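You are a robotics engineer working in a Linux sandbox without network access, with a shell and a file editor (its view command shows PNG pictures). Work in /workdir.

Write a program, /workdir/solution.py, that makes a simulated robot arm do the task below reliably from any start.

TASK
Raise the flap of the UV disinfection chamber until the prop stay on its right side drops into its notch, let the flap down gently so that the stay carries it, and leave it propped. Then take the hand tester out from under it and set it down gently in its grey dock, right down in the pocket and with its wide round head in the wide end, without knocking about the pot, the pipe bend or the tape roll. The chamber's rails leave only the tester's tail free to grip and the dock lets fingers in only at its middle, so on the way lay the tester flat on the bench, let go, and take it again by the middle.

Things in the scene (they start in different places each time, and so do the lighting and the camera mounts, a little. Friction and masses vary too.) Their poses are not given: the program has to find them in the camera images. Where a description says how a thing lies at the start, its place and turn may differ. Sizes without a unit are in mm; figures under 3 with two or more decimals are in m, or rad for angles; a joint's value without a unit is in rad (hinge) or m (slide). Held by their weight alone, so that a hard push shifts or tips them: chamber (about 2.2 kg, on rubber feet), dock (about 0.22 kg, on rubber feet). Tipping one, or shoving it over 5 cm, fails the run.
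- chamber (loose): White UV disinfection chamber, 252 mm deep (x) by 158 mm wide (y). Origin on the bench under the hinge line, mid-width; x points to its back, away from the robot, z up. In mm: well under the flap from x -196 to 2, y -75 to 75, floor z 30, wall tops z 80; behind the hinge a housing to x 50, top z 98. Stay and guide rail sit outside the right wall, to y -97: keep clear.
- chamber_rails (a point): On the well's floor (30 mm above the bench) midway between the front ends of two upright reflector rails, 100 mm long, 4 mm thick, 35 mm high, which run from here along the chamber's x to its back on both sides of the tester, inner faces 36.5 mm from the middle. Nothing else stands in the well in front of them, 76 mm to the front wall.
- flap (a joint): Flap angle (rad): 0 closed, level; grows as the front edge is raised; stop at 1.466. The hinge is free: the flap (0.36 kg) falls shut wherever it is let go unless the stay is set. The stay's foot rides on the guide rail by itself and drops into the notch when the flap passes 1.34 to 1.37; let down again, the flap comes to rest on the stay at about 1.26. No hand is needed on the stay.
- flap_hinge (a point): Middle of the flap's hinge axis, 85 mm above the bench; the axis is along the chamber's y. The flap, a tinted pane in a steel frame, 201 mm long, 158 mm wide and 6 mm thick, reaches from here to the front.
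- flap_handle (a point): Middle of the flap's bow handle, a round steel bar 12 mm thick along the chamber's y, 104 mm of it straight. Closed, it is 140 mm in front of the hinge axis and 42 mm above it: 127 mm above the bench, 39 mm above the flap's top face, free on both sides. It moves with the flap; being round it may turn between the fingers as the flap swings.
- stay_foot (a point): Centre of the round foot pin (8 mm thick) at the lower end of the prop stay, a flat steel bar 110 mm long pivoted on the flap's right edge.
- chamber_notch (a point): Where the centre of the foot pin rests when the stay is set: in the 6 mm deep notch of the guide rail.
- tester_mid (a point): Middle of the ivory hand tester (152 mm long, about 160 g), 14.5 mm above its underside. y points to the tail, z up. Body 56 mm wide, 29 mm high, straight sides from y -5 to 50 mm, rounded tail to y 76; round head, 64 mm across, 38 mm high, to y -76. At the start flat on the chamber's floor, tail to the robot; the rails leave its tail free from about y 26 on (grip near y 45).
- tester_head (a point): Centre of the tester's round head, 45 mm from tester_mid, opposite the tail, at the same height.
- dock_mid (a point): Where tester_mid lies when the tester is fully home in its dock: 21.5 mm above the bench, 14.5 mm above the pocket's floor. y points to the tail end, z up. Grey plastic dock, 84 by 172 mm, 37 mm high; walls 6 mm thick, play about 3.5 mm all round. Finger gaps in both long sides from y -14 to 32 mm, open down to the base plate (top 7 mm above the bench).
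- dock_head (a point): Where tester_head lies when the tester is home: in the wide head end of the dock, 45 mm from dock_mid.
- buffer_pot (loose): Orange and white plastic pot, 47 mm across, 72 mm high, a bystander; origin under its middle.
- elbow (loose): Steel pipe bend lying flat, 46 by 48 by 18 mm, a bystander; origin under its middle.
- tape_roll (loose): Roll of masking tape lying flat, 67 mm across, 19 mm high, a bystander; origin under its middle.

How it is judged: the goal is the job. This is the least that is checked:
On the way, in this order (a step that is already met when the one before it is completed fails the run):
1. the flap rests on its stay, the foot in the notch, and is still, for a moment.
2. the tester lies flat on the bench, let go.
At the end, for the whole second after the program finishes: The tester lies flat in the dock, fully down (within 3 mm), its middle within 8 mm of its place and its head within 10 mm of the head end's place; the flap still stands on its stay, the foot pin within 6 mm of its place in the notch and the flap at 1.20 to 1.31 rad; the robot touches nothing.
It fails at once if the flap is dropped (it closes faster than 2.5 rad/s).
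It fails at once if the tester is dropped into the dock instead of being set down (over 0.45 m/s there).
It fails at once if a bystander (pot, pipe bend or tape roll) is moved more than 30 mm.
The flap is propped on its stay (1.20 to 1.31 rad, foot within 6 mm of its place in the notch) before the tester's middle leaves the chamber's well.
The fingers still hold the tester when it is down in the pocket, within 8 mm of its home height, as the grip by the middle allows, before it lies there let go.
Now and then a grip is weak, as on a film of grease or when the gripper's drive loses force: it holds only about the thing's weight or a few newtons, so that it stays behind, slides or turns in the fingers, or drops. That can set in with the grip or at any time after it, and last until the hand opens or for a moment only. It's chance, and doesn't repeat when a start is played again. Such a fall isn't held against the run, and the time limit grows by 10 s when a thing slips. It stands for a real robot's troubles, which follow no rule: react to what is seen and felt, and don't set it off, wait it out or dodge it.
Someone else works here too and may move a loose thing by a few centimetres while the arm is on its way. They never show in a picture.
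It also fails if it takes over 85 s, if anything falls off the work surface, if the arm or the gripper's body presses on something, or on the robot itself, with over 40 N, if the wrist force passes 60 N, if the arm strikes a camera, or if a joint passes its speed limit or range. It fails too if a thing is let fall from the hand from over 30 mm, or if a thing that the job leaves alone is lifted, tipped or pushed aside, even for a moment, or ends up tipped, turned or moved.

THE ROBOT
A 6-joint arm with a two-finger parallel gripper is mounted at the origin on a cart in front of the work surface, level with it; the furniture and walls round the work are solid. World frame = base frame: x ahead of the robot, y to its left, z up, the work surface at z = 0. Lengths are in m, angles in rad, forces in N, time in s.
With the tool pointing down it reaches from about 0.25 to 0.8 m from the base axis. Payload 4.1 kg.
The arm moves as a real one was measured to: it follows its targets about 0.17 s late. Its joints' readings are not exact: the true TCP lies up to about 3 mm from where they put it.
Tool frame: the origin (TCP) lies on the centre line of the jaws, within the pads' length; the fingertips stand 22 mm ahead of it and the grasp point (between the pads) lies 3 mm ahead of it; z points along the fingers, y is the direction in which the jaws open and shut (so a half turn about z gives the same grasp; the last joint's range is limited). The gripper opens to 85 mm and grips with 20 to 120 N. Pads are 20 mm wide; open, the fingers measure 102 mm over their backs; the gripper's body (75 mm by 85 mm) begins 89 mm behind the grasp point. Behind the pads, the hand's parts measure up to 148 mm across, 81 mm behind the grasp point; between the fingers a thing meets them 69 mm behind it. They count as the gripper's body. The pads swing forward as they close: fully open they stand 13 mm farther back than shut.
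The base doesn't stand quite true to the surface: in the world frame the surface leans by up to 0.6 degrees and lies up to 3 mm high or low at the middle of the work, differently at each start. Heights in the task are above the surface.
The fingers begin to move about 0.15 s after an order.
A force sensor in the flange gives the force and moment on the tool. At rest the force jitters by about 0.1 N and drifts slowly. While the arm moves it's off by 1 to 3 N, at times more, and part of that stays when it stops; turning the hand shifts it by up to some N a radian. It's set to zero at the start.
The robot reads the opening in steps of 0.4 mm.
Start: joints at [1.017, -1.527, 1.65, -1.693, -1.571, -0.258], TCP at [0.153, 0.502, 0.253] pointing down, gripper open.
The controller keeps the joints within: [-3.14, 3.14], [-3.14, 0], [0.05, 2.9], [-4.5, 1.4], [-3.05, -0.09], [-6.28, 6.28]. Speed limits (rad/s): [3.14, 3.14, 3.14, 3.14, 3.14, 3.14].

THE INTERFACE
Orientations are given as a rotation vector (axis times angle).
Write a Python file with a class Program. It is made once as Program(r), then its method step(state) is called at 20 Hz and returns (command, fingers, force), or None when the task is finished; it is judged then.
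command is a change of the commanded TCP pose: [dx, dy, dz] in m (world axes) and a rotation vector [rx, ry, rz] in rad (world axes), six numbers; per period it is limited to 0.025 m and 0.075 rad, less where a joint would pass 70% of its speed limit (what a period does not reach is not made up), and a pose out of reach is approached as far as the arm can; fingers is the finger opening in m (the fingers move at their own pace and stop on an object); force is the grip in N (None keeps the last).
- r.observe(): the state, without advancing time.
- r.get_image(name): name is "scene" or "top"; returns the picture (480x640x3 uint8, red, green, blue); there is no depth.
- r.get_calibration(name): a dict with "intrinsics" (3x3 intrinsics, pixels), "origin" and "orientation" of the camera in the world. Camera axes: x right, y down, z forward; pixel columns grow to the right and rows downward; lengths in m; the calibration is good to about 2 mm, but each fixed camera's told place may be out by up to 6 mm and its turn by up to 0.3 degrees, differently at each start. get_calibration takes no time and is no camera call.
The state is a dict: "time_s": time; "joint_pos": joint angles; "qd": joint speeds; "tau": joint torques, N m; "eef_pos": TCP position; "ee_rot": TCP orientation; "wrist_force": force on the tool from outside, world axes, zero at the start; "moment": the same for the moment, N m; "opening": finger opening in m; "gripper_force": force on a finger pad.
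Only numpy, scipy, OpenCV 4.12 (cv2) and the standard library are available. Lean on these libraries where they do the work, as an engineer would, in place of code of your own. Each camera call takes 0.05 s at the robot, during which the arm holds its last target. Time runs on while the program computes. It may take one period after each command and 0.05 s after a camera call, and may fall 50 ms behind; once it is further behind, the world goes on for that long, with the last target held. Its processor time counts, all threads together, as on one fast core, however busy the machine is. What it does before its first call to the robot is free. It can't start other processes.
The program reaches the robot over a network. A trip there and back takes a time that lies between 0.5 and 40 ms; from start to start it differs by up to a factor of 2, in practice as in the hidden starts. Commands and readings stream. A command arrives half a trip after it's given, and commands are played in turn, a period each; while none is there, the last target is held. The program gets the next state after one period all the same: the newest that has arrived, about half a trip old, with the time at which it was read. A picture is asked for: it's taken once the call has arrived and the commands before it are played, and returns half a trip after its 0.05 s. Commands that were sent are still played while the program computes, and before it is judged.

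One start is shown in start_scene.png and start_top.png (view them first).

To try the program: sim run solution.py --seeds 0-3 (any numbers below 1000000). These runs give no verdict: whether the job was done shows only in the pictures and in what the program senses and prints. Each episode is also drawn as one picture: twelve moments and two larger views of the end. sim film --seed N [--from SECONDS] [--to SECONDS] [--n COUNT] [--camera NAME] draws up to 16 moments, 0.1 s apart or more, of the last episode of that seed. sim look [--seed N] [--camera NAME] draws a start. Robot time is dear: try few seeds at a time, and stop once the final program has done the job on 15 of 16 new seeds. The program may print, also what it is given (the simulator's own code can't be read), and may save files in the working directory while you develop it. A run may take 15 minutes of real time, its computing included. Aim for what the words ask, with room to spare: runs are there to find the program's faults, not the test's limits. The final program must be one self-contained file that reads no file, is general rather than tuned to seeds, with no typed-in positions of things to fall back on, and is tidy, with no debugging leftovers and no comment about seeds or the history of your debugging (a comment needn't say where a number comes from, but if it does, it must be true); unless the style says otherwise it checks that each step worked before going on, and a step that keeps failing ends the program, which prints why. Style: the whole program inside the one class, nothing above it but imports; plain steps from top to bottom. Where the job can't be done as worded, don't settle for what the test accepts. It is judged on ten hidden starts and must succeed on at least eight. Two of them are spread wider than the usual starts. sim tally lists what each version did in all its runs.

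```bash
cd /workdir; ls -la; sim --help; nproc; python3 -c "import numpy, scipy, cv2; print(numpy.__version__, scipy.__version__, cv2.__version__)"
```

View /workdir/start_scene.png

View /workdir/start_top.png

```text
total 768
drwxr-xr-x  3 agent agent   4096 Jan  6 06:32 .
drwxr-xr-x 23 root  root    4096 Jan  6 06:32 ..
drwxr-xr-x  2 agent agent   4096 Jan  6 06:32 pics
-rw-r--r--  1 agent agent 404078 Jan  1  1970 start_scene.png
-rw-r--r--  1 agent agent 367009 Jan  1  1970 start_top.png
usage: sim [-h] {run,look,film,tally} ...

positional arguments:
  {run,look,film,tally}

options:
  -h, --help            show this help message and exit
4
2.3.5 1.16.1 4.12.0
```

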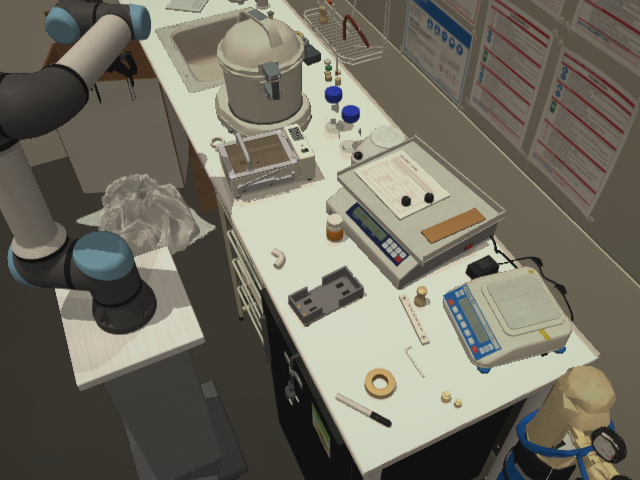

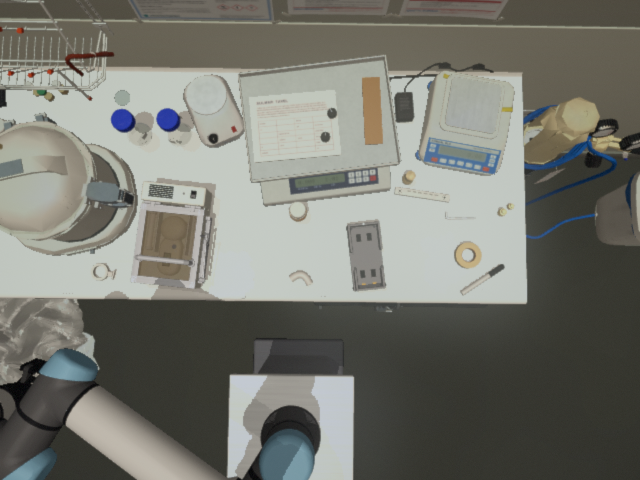

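```bash
cd /workdir; for c in run look film tally; do sim $c --help; done; ls pics; sim tally; python3 -c "import matplotlib; print(matplotlib.__version__)"; pip list 2>/dev/null
```

```text
usage: sim run [-h] [--seeds SEEDS] [--film] program

positional arguments:
  program

options:
  -h, --help     show this help message and exit
  --seeds SEEDS
  --film
usage: sim look [-h] [--seed SEED] [--camera CAMERA]

options:
  -h, --help       show this help message and exit
  --seed SEED
  --camera CAMERA
usage: sim film [-h] [--seed SEED] [--from START] [--to STOP] [--n N]
                [--camera CAMERA]

options:
  -h, --help       show this help message and exit
  --seed SEED
  --from START
  --to STOP
  --n N
  --camera CAMERA
usage: sim tally [-h] [program]

positional arguments:
  program

options:
  -h, --help  show this help message and exit
no runs yet
Traceback (most recent call last):
  File "<string>", line 1, in <module>
    import matplotlib; print(matplotlib.__version__)
    ^^^^^^^^^^^^^^^^^
ModuleNotFoundError: No module named 'matplotlib'
```

```bash
cd /workdir; mkdir -p data; cat > cap.py <<'E'
import numpy as np, cv2, pickle, os, time
class Program:
    def __init__(self, r):
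        d={}
        for n in ("top","scene"):
            d[n]=r.get_image(n); d[n+"_cal"]=r.get_calibration(n)
        d["top2"]=r.get_image("top")
        d["state"]=r.observe()
        k=len([f for f in os.listdir("/workdir/data") if f.endswith(".pkl")])
        pickle.dump(d,open("/workdir/data/s%d_%d.pkl"%(k,os.getpid()),"wb"))
        print(k,d["top_cal"],d["scene_cal"],d["state"])
    def step(self,s): return None
E
time sim run cap.py --seeds 0; ls data pics; time sim look --seed 1
```

```text
seed 0: ran (1.47 s)
  peaks (forces smoothed over 0.04 s; joint_speed as a share of its limit): {'wrist_N': 0.02, 'joint_speed': 0.0}
  printed:
    0 {'intrinsics': array([[547.60119856,   0.        , 313.44148583],
           [  0.        , 547.60119856, 239.41214101],
           [  0.        ,   0.        ,   1.        ]]), 'origin': array([ 0.39943453, -0.05223927,  1.41269937]), 'orientation': array([-2.17735314,  2.1719065 , -0.09117513])} {'intrinsics': array([[613.59722425,   0.        , 323.58183089],
           [  0.        , 613.59722425, 233.30398612],
           [  0.        ,   0.        ,   1.        ]]), 'origin': array([ 0.05671186, -1.01539331,  1.22358273]), 'orientation': array([-2.33860286,  0.5559326 , -0.18248214])} {'time_s': 0.175, 'joint_pos': array([ 1.016904, -1.527108,  1.64958 , -1.693176, -1.570812, -0.258048]), 'qd': array([-0.00184739,  0.00190773, -0.00017318,  0.00095378,  0.00087723,
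           -0.00151919]), 'tau': array([-4.73487188e-03, -2.52627962e+01, -2.29302713e+01, -2.50377847e+00,
           -2.09199991e-02, -6.18608768e-03]), 'eef_pos': array([0.15303687, 0.50218645, 0.25317014]), 'ee_rot': array([ 2.52454632e+00,  1.86974970e+00, -1.25591099e-04]), 'wrist_force': array([0.02547171, 0.08295232, 0.00557562]), 'moment': array([ 0.00691262, -0.00395508, -0.0117079 ]), 'gripper_force': 0.0, 'opening': 0.085536}
1 run
data:
s0_890.pkl

pics:
picture: /workdir/pics/look_1.png

real	0m6.665s
user	0m0.011s
sys	0m0.019s

real	0m2.650s
user	0m0.030s
sys	0m0.000s
```

```bash
cd /workdir; sim run cap.py --seeds 1-15 | grep -v '^ ' ; ls data pics; cat > load.py <<'E'
import pickle,glob,re
def load(k): return pickle.load(open(glob.glob('/workdir/data/s%d_*.pkl'%k)[0],'rb'))
E
```

View /workdir/pics/look_1.png

```text
seed 1: ran (1.48 s)
seed 2: ran (1.47 s)
seed 3: ran (1.47 s)
seed 4: ran (1.48 s)
seed 5: ran (1.47 s)
seed 6: ran (1.47 s)
seed 7: ran (1.48 s)
seed 8: ran (1.49 s)
seed 9: ran (1.47 s)
seed 10: ran (1.47 s)
seed 11: ran (1.47 s)
seed 12: ran (1.47 s)
seed 13: ran (1.47 s)
seed 14: ran (1.48 s)
seed 15: ran (1.48 s)
15 run
data:
s0_890.pkl
s10_997.pkl
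s11_1000.pkl
s12_1008.pkl
s13_1029.pkl
s14_1026.pkl
s15_1032.pkl
s1_930.pkl
s2_931.pkl
s3_934.pkl
s4_932.pkl
s5_962.pkl
s6_965.pkl
s7_968.pkl
s8_976.pkl
s9_994.pkl

pics:
look_1.png
```

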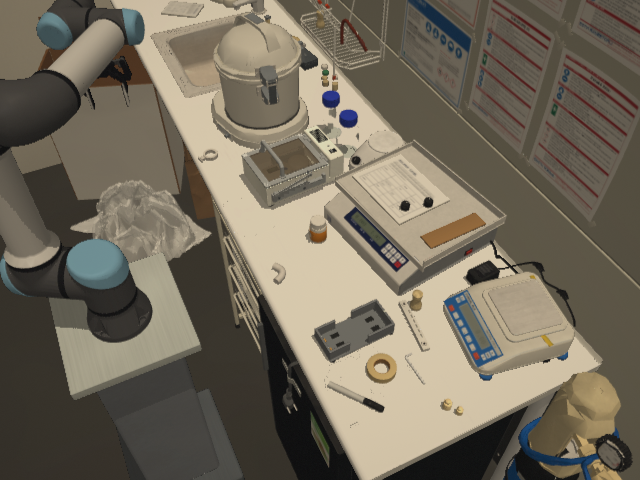

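```bash
cd /workdir; cat >> load.py <<'E'
import numpy as np, cv2
from scipy.spatial.transform import Rotation as Rot
def proj(cal,P):
    R=Rot.from_rotvec(cal['orientation']).as_matrix()
    c=(np.asarray(P)-cal['origin'])@R
    u=c@cal['intrinsics'].T
    return u[...,:2]/u[...,2:]
def ortho(img,cal,x0,x1,y0,y1,z,res,interp=cv2.INTER_CUBIC):
    xs=np.arange(x1,x0,-res); ys=np.arange(y1,y0,-res)
    X,Y=np.meshgrid(xs,ys,indexing='ij')
    uv=proj(cal,np.stack([X,Y,np.full_like(X,z)],-1)).astype(np.float32)
    return cv2.remap(img,uv[...,0],uv[...,1],interp)
def save(n,im): cv2.imwrite('/workdir/pics/'+n+'.png',im[...,::-1] if im.ndim==3 else im)
def grid(ims,c):
    ims=list(ims)
    while len(ims)%c: ims.append(ims[0]*0)
    return np.vstack([np.hstack(ims[i:i+c]) for i in range(0,len(ims),c)])
E
python3 -c "
from load import *
ims=[]
for k in range(16):
    d=load(k); ims.append(ortho(d['top'],d['top_cal'],0.28,0.80,-0.62,0.55,0,0.002))
    print(k,d['top_cal']['origin'].round(3),d['top_cal']['intrinsics'][0].round(1),d['scene_cal']['origin'].round(3), np.abs(d['top'].astype(int)-d['top2']).mean())
save('a',grid(ims,3))
d=load(0)
save('b',np.hstack([cv2.resize(d['top'][170:300,115:235],None,fx=7,fy=7,interpolation=cv2.INTER_CUBIC),cv2.resize(d['scene'][100:230,205:325],None,fx=7,fy=7,interpolation=cv2.INTER_CUBIC)]))
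"
```

View /workdir/pics/a.png

View /workdir/pics/b.png

```text
0 [ 0.399 -0.052  1.413] [547.6   0.  313.4] [ 0.057 -1.015  1.224] 0.7310004340277778
1 [ 0.411 -0.054  1.406] [547.6   0.  313.4] [ 0.083 -0.99   1.233] 0.7440440538194445
2 [ 0.383 -0.073  1.433] [547.6   0.  313.4] [ 0.05  -1.017  1.227] 0.7475466579861111
3 [ 0.386 -0.067  1.426] [547.6   0.  313.4] [ 0.049 -1.001  1.229] 0.7420399305555555
4 [ 0.409 -0.054  1.406] [547.6   0.  313.4] [ 0.075 -0.984  1.258] 0.7275987413194445
5 [ 0.376 -0.069  1.431] [547.6   0.  313.4] [ 0.064 -0.991  1.219] 0.7495768229166667
6 [ 0.394 -0.078  1.436] [547.6   0.  313.4] [ 0.083 -0.983  1.255] 0.7696712239583333
7 [ 0.394 -0.058  1.403] [547.6   0.  313.4] [ 0.037 -1.012  1.215] 0.8049045138888888
8 [ 0.379 -0.049  1.424] [547.6   0.  313.4] [ 0.046 -0.988  1.248] 0.7268543836805555
9 [ 0.383 -0.056  1.429] [547.6   0.  313.4] [ 0.061 -0.972  1.232] 0.7403363715277778
10 [ 0.398 -0.066  1.438] [547.6   0.  313.4] [ 0.052 -0.992  1.226] 0.6838302951388889
11 [ 0.371 -0.054  1.4  ] [547.6   0.  313.4] [ 0.039 -0.981  1.246] 0.7797298177083334
12 [ 0.371 -0.058  1.435] [547.6   0.  313.4] [ 0.065 -0.987  1.245] 0.7424652777777778
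13 [ 0.369 -0.056  1.403] [547.6   0.  313.4] [ 0.056 -0.988  1.226] 0.7190190972222222
14 [ 0.408 -0.075  1.413] [547.6   0.  313.4] [ 0.068 -0.994  1.228] 0.7116037326388889
15 [ 0.377 -0.083  1.4  ] [547.6   0.  313.4] [ 0.036 -1.005  1.213] 0.6929893663194444
```

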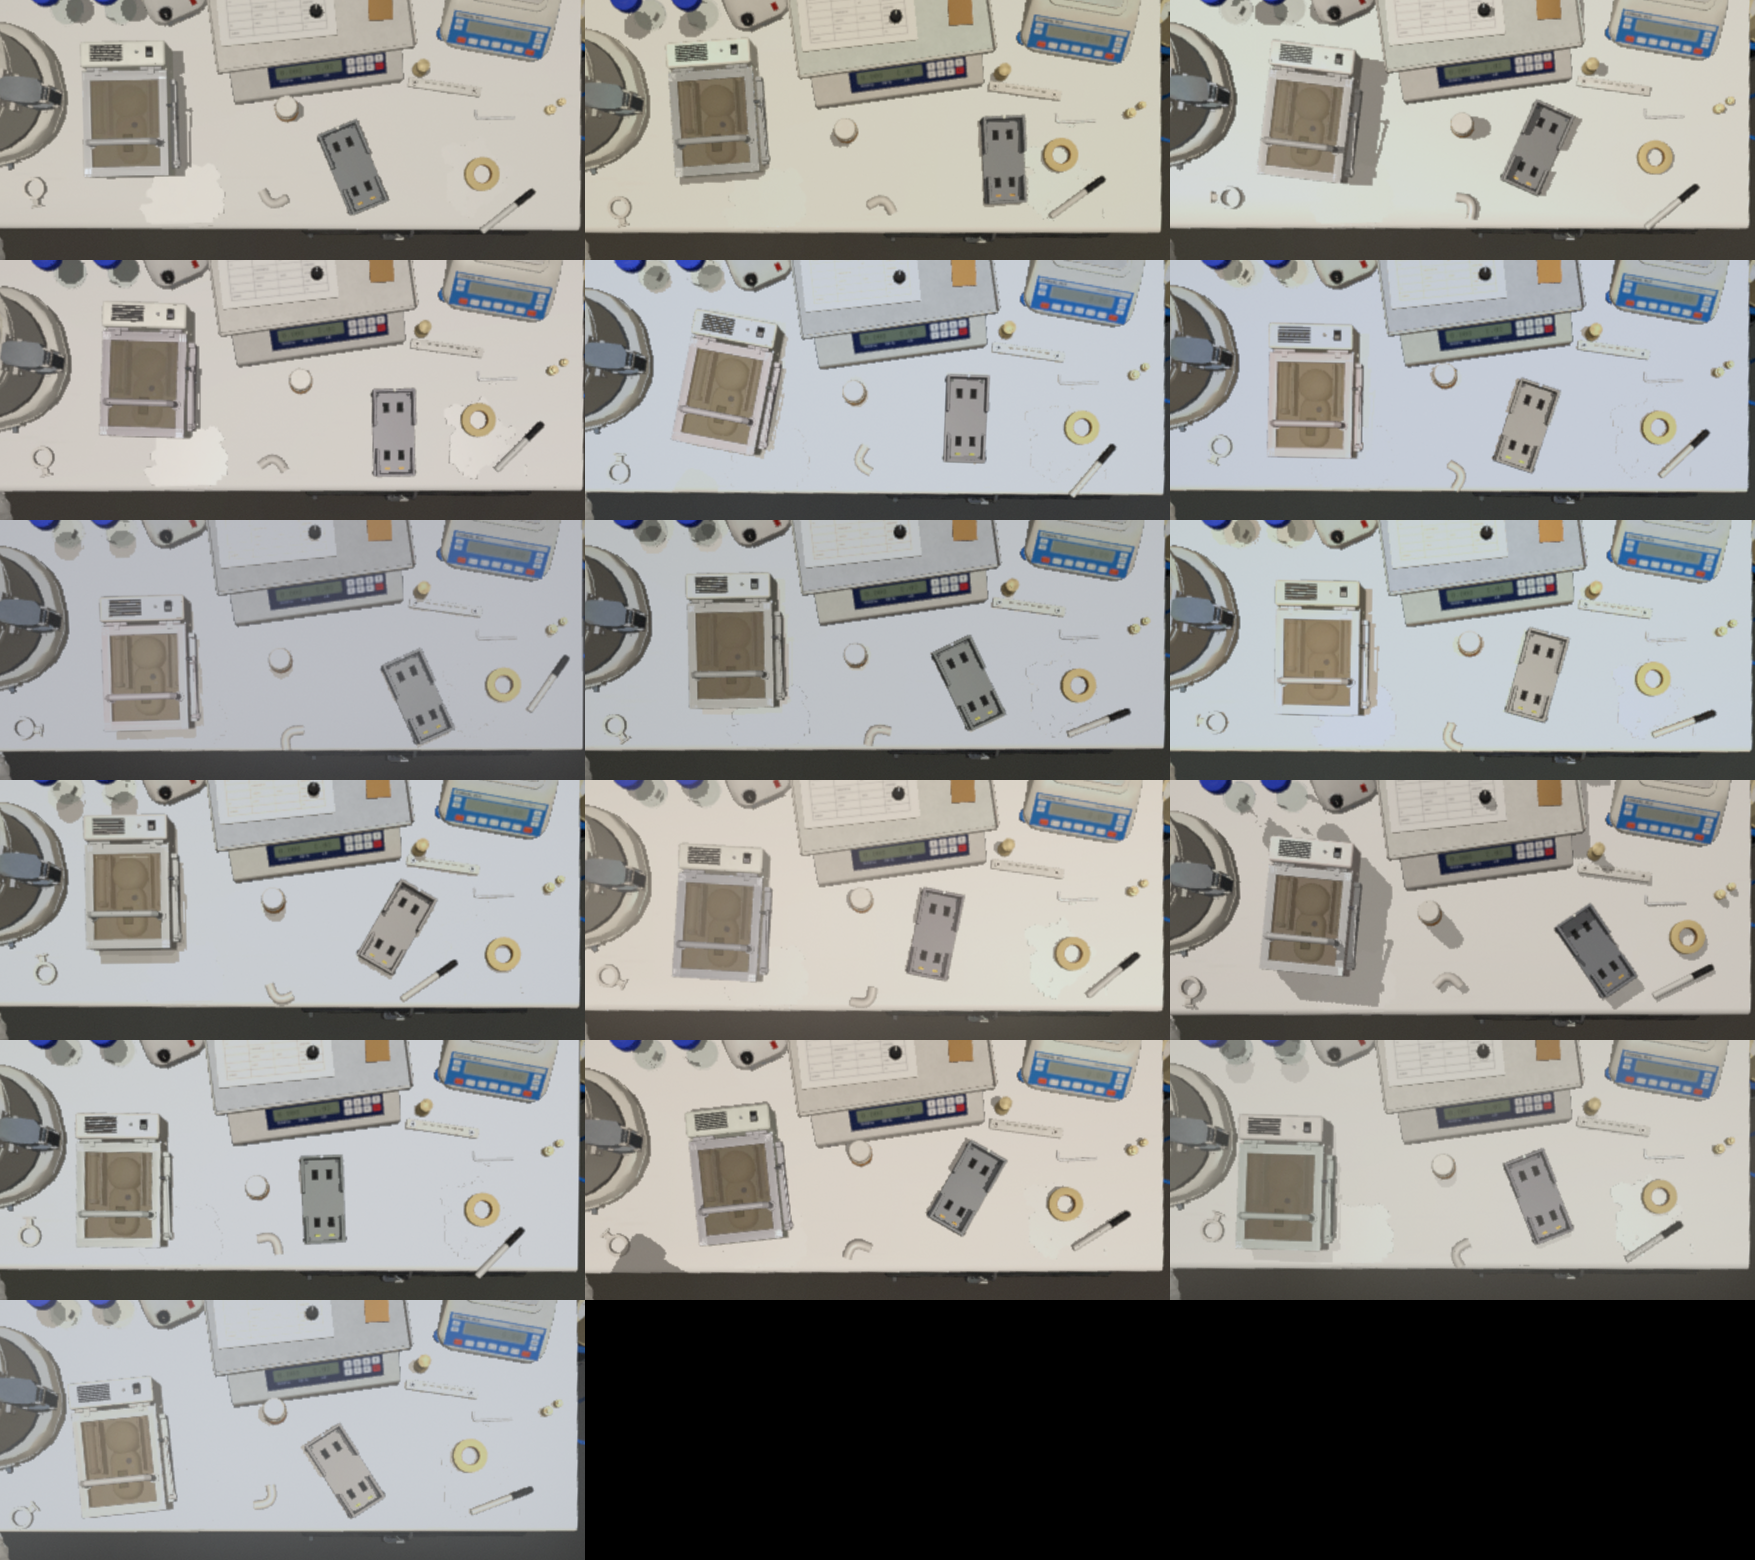

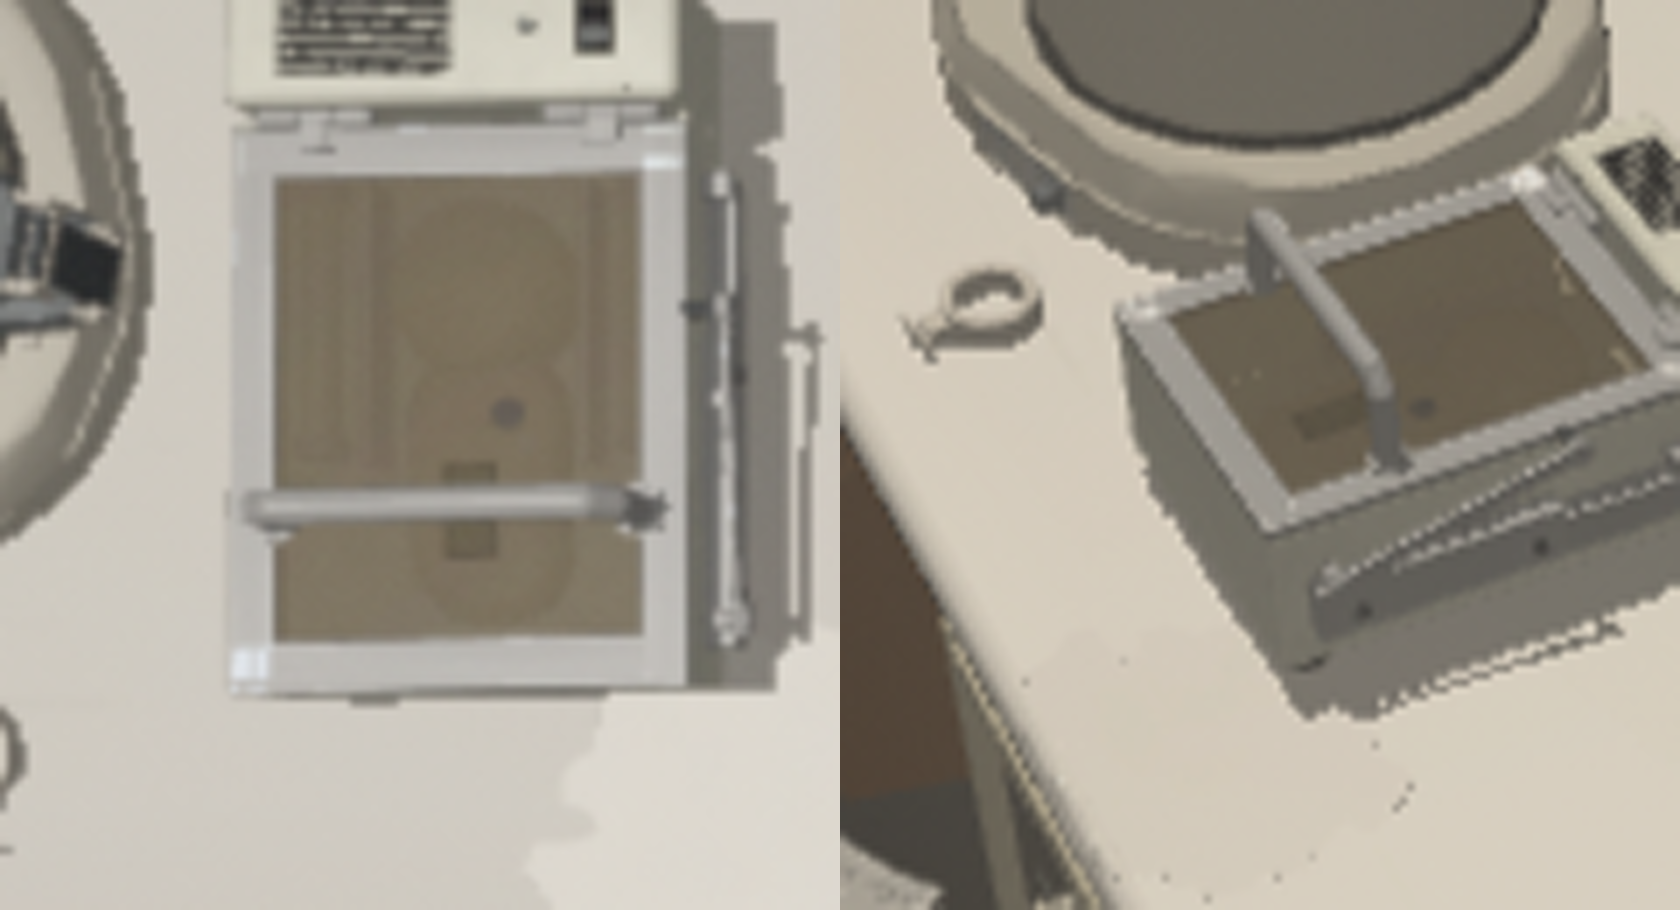

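```bash
cd /workdir; python3 -c "
from load import *
ims=[]
for k,(x,y) in {0:(.465,-.155),3:(.455,-.235),11:(.455,-.30),15:(.46,-.14)}.items():
    d=load(k); ims.append(ortho(d['top'],d['top_cal'],x-.11,x+.11,y-.11,y+.11,0.01,0.0005)[:440,:440])
for k,(x,y) in {0:(.465,-.155),3:(.455,-.235),11:(.455,-.30),15:(.46,-.14)}.items():
    d=load(k); u,v=proj(d['scene_cal'],[x,y,.02]).astype(int); ims.append(cv2.resize(d['scene'][v-44:v+44,u-44:u+44],None,fx=5,fy=5,interpolation=cv2.INTER_CUBIC))
save('a',grid(ims,4))
ims=[]
for k in (0,2,11,13):
    d=load(k); ims+= [ortho(d[c],d[c+'_cal'],0.28,0.80,-0.5,0.55,0,0.0012) for c in ('top','scene')]
save('b',grid(ims,2))
"
cat > kin.py <<'E'
import numpy as np
from scipy.spatial.transform import Rotation as Rot
from scipy.optimize import least_squares
D=[.1625,0,0,.1333,.0997,.0996];A=[0,-.425,-.3922,0,0,0];AL=[np.pi/2,0,0,np.pi/2,-np.pi/2,0]
def fk(q):
    T=np.diag([-1.,-1,1,1]);out=[]
    for t,d,a,al in zip(q,D,A,AL):
        c,s,ca,sa=np.cos(t),np.sin(t),np.cos(al),np.sin(al)
        T=T@np.array([[c,-s*ca,s*sa,a*c],[s,c*ca,-c*sa,a*s],[0,sa,ca,d],[0,0,0,1]]);out.append(T)
    return out
if __name__=="__main__":
    T=fk([ 1.016904, -1.527108,  1.64958 , -1.693176, -1.570812, -0.258048])
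    print(T[-1].round(4), Rot.from_rotvec([2.52454632,1.8697497,0]).as_matrix().round(4))
E
python3 kin.py
```

View /workdir/pics/a.png

View /workdir/pics/b.png

```text
[[ 9.566e-01 -2.915e-01 -0.000e+00  1.536e-01]
 [-2.915e-01 -9.566e-01 -1.000e-04  5.017e-01]
 [-0.000e+00  1.000e-04 -1.000e+00  4.396e-01]
 [ 0.000e+00  0.000e+00  0.000e+00  1.000e+00]] [[ 0.2915  0.9566  0.    ]
 [ 0.9566 -0.2915 -0.    ]
 [-0.      0.     -1.    ]]
```

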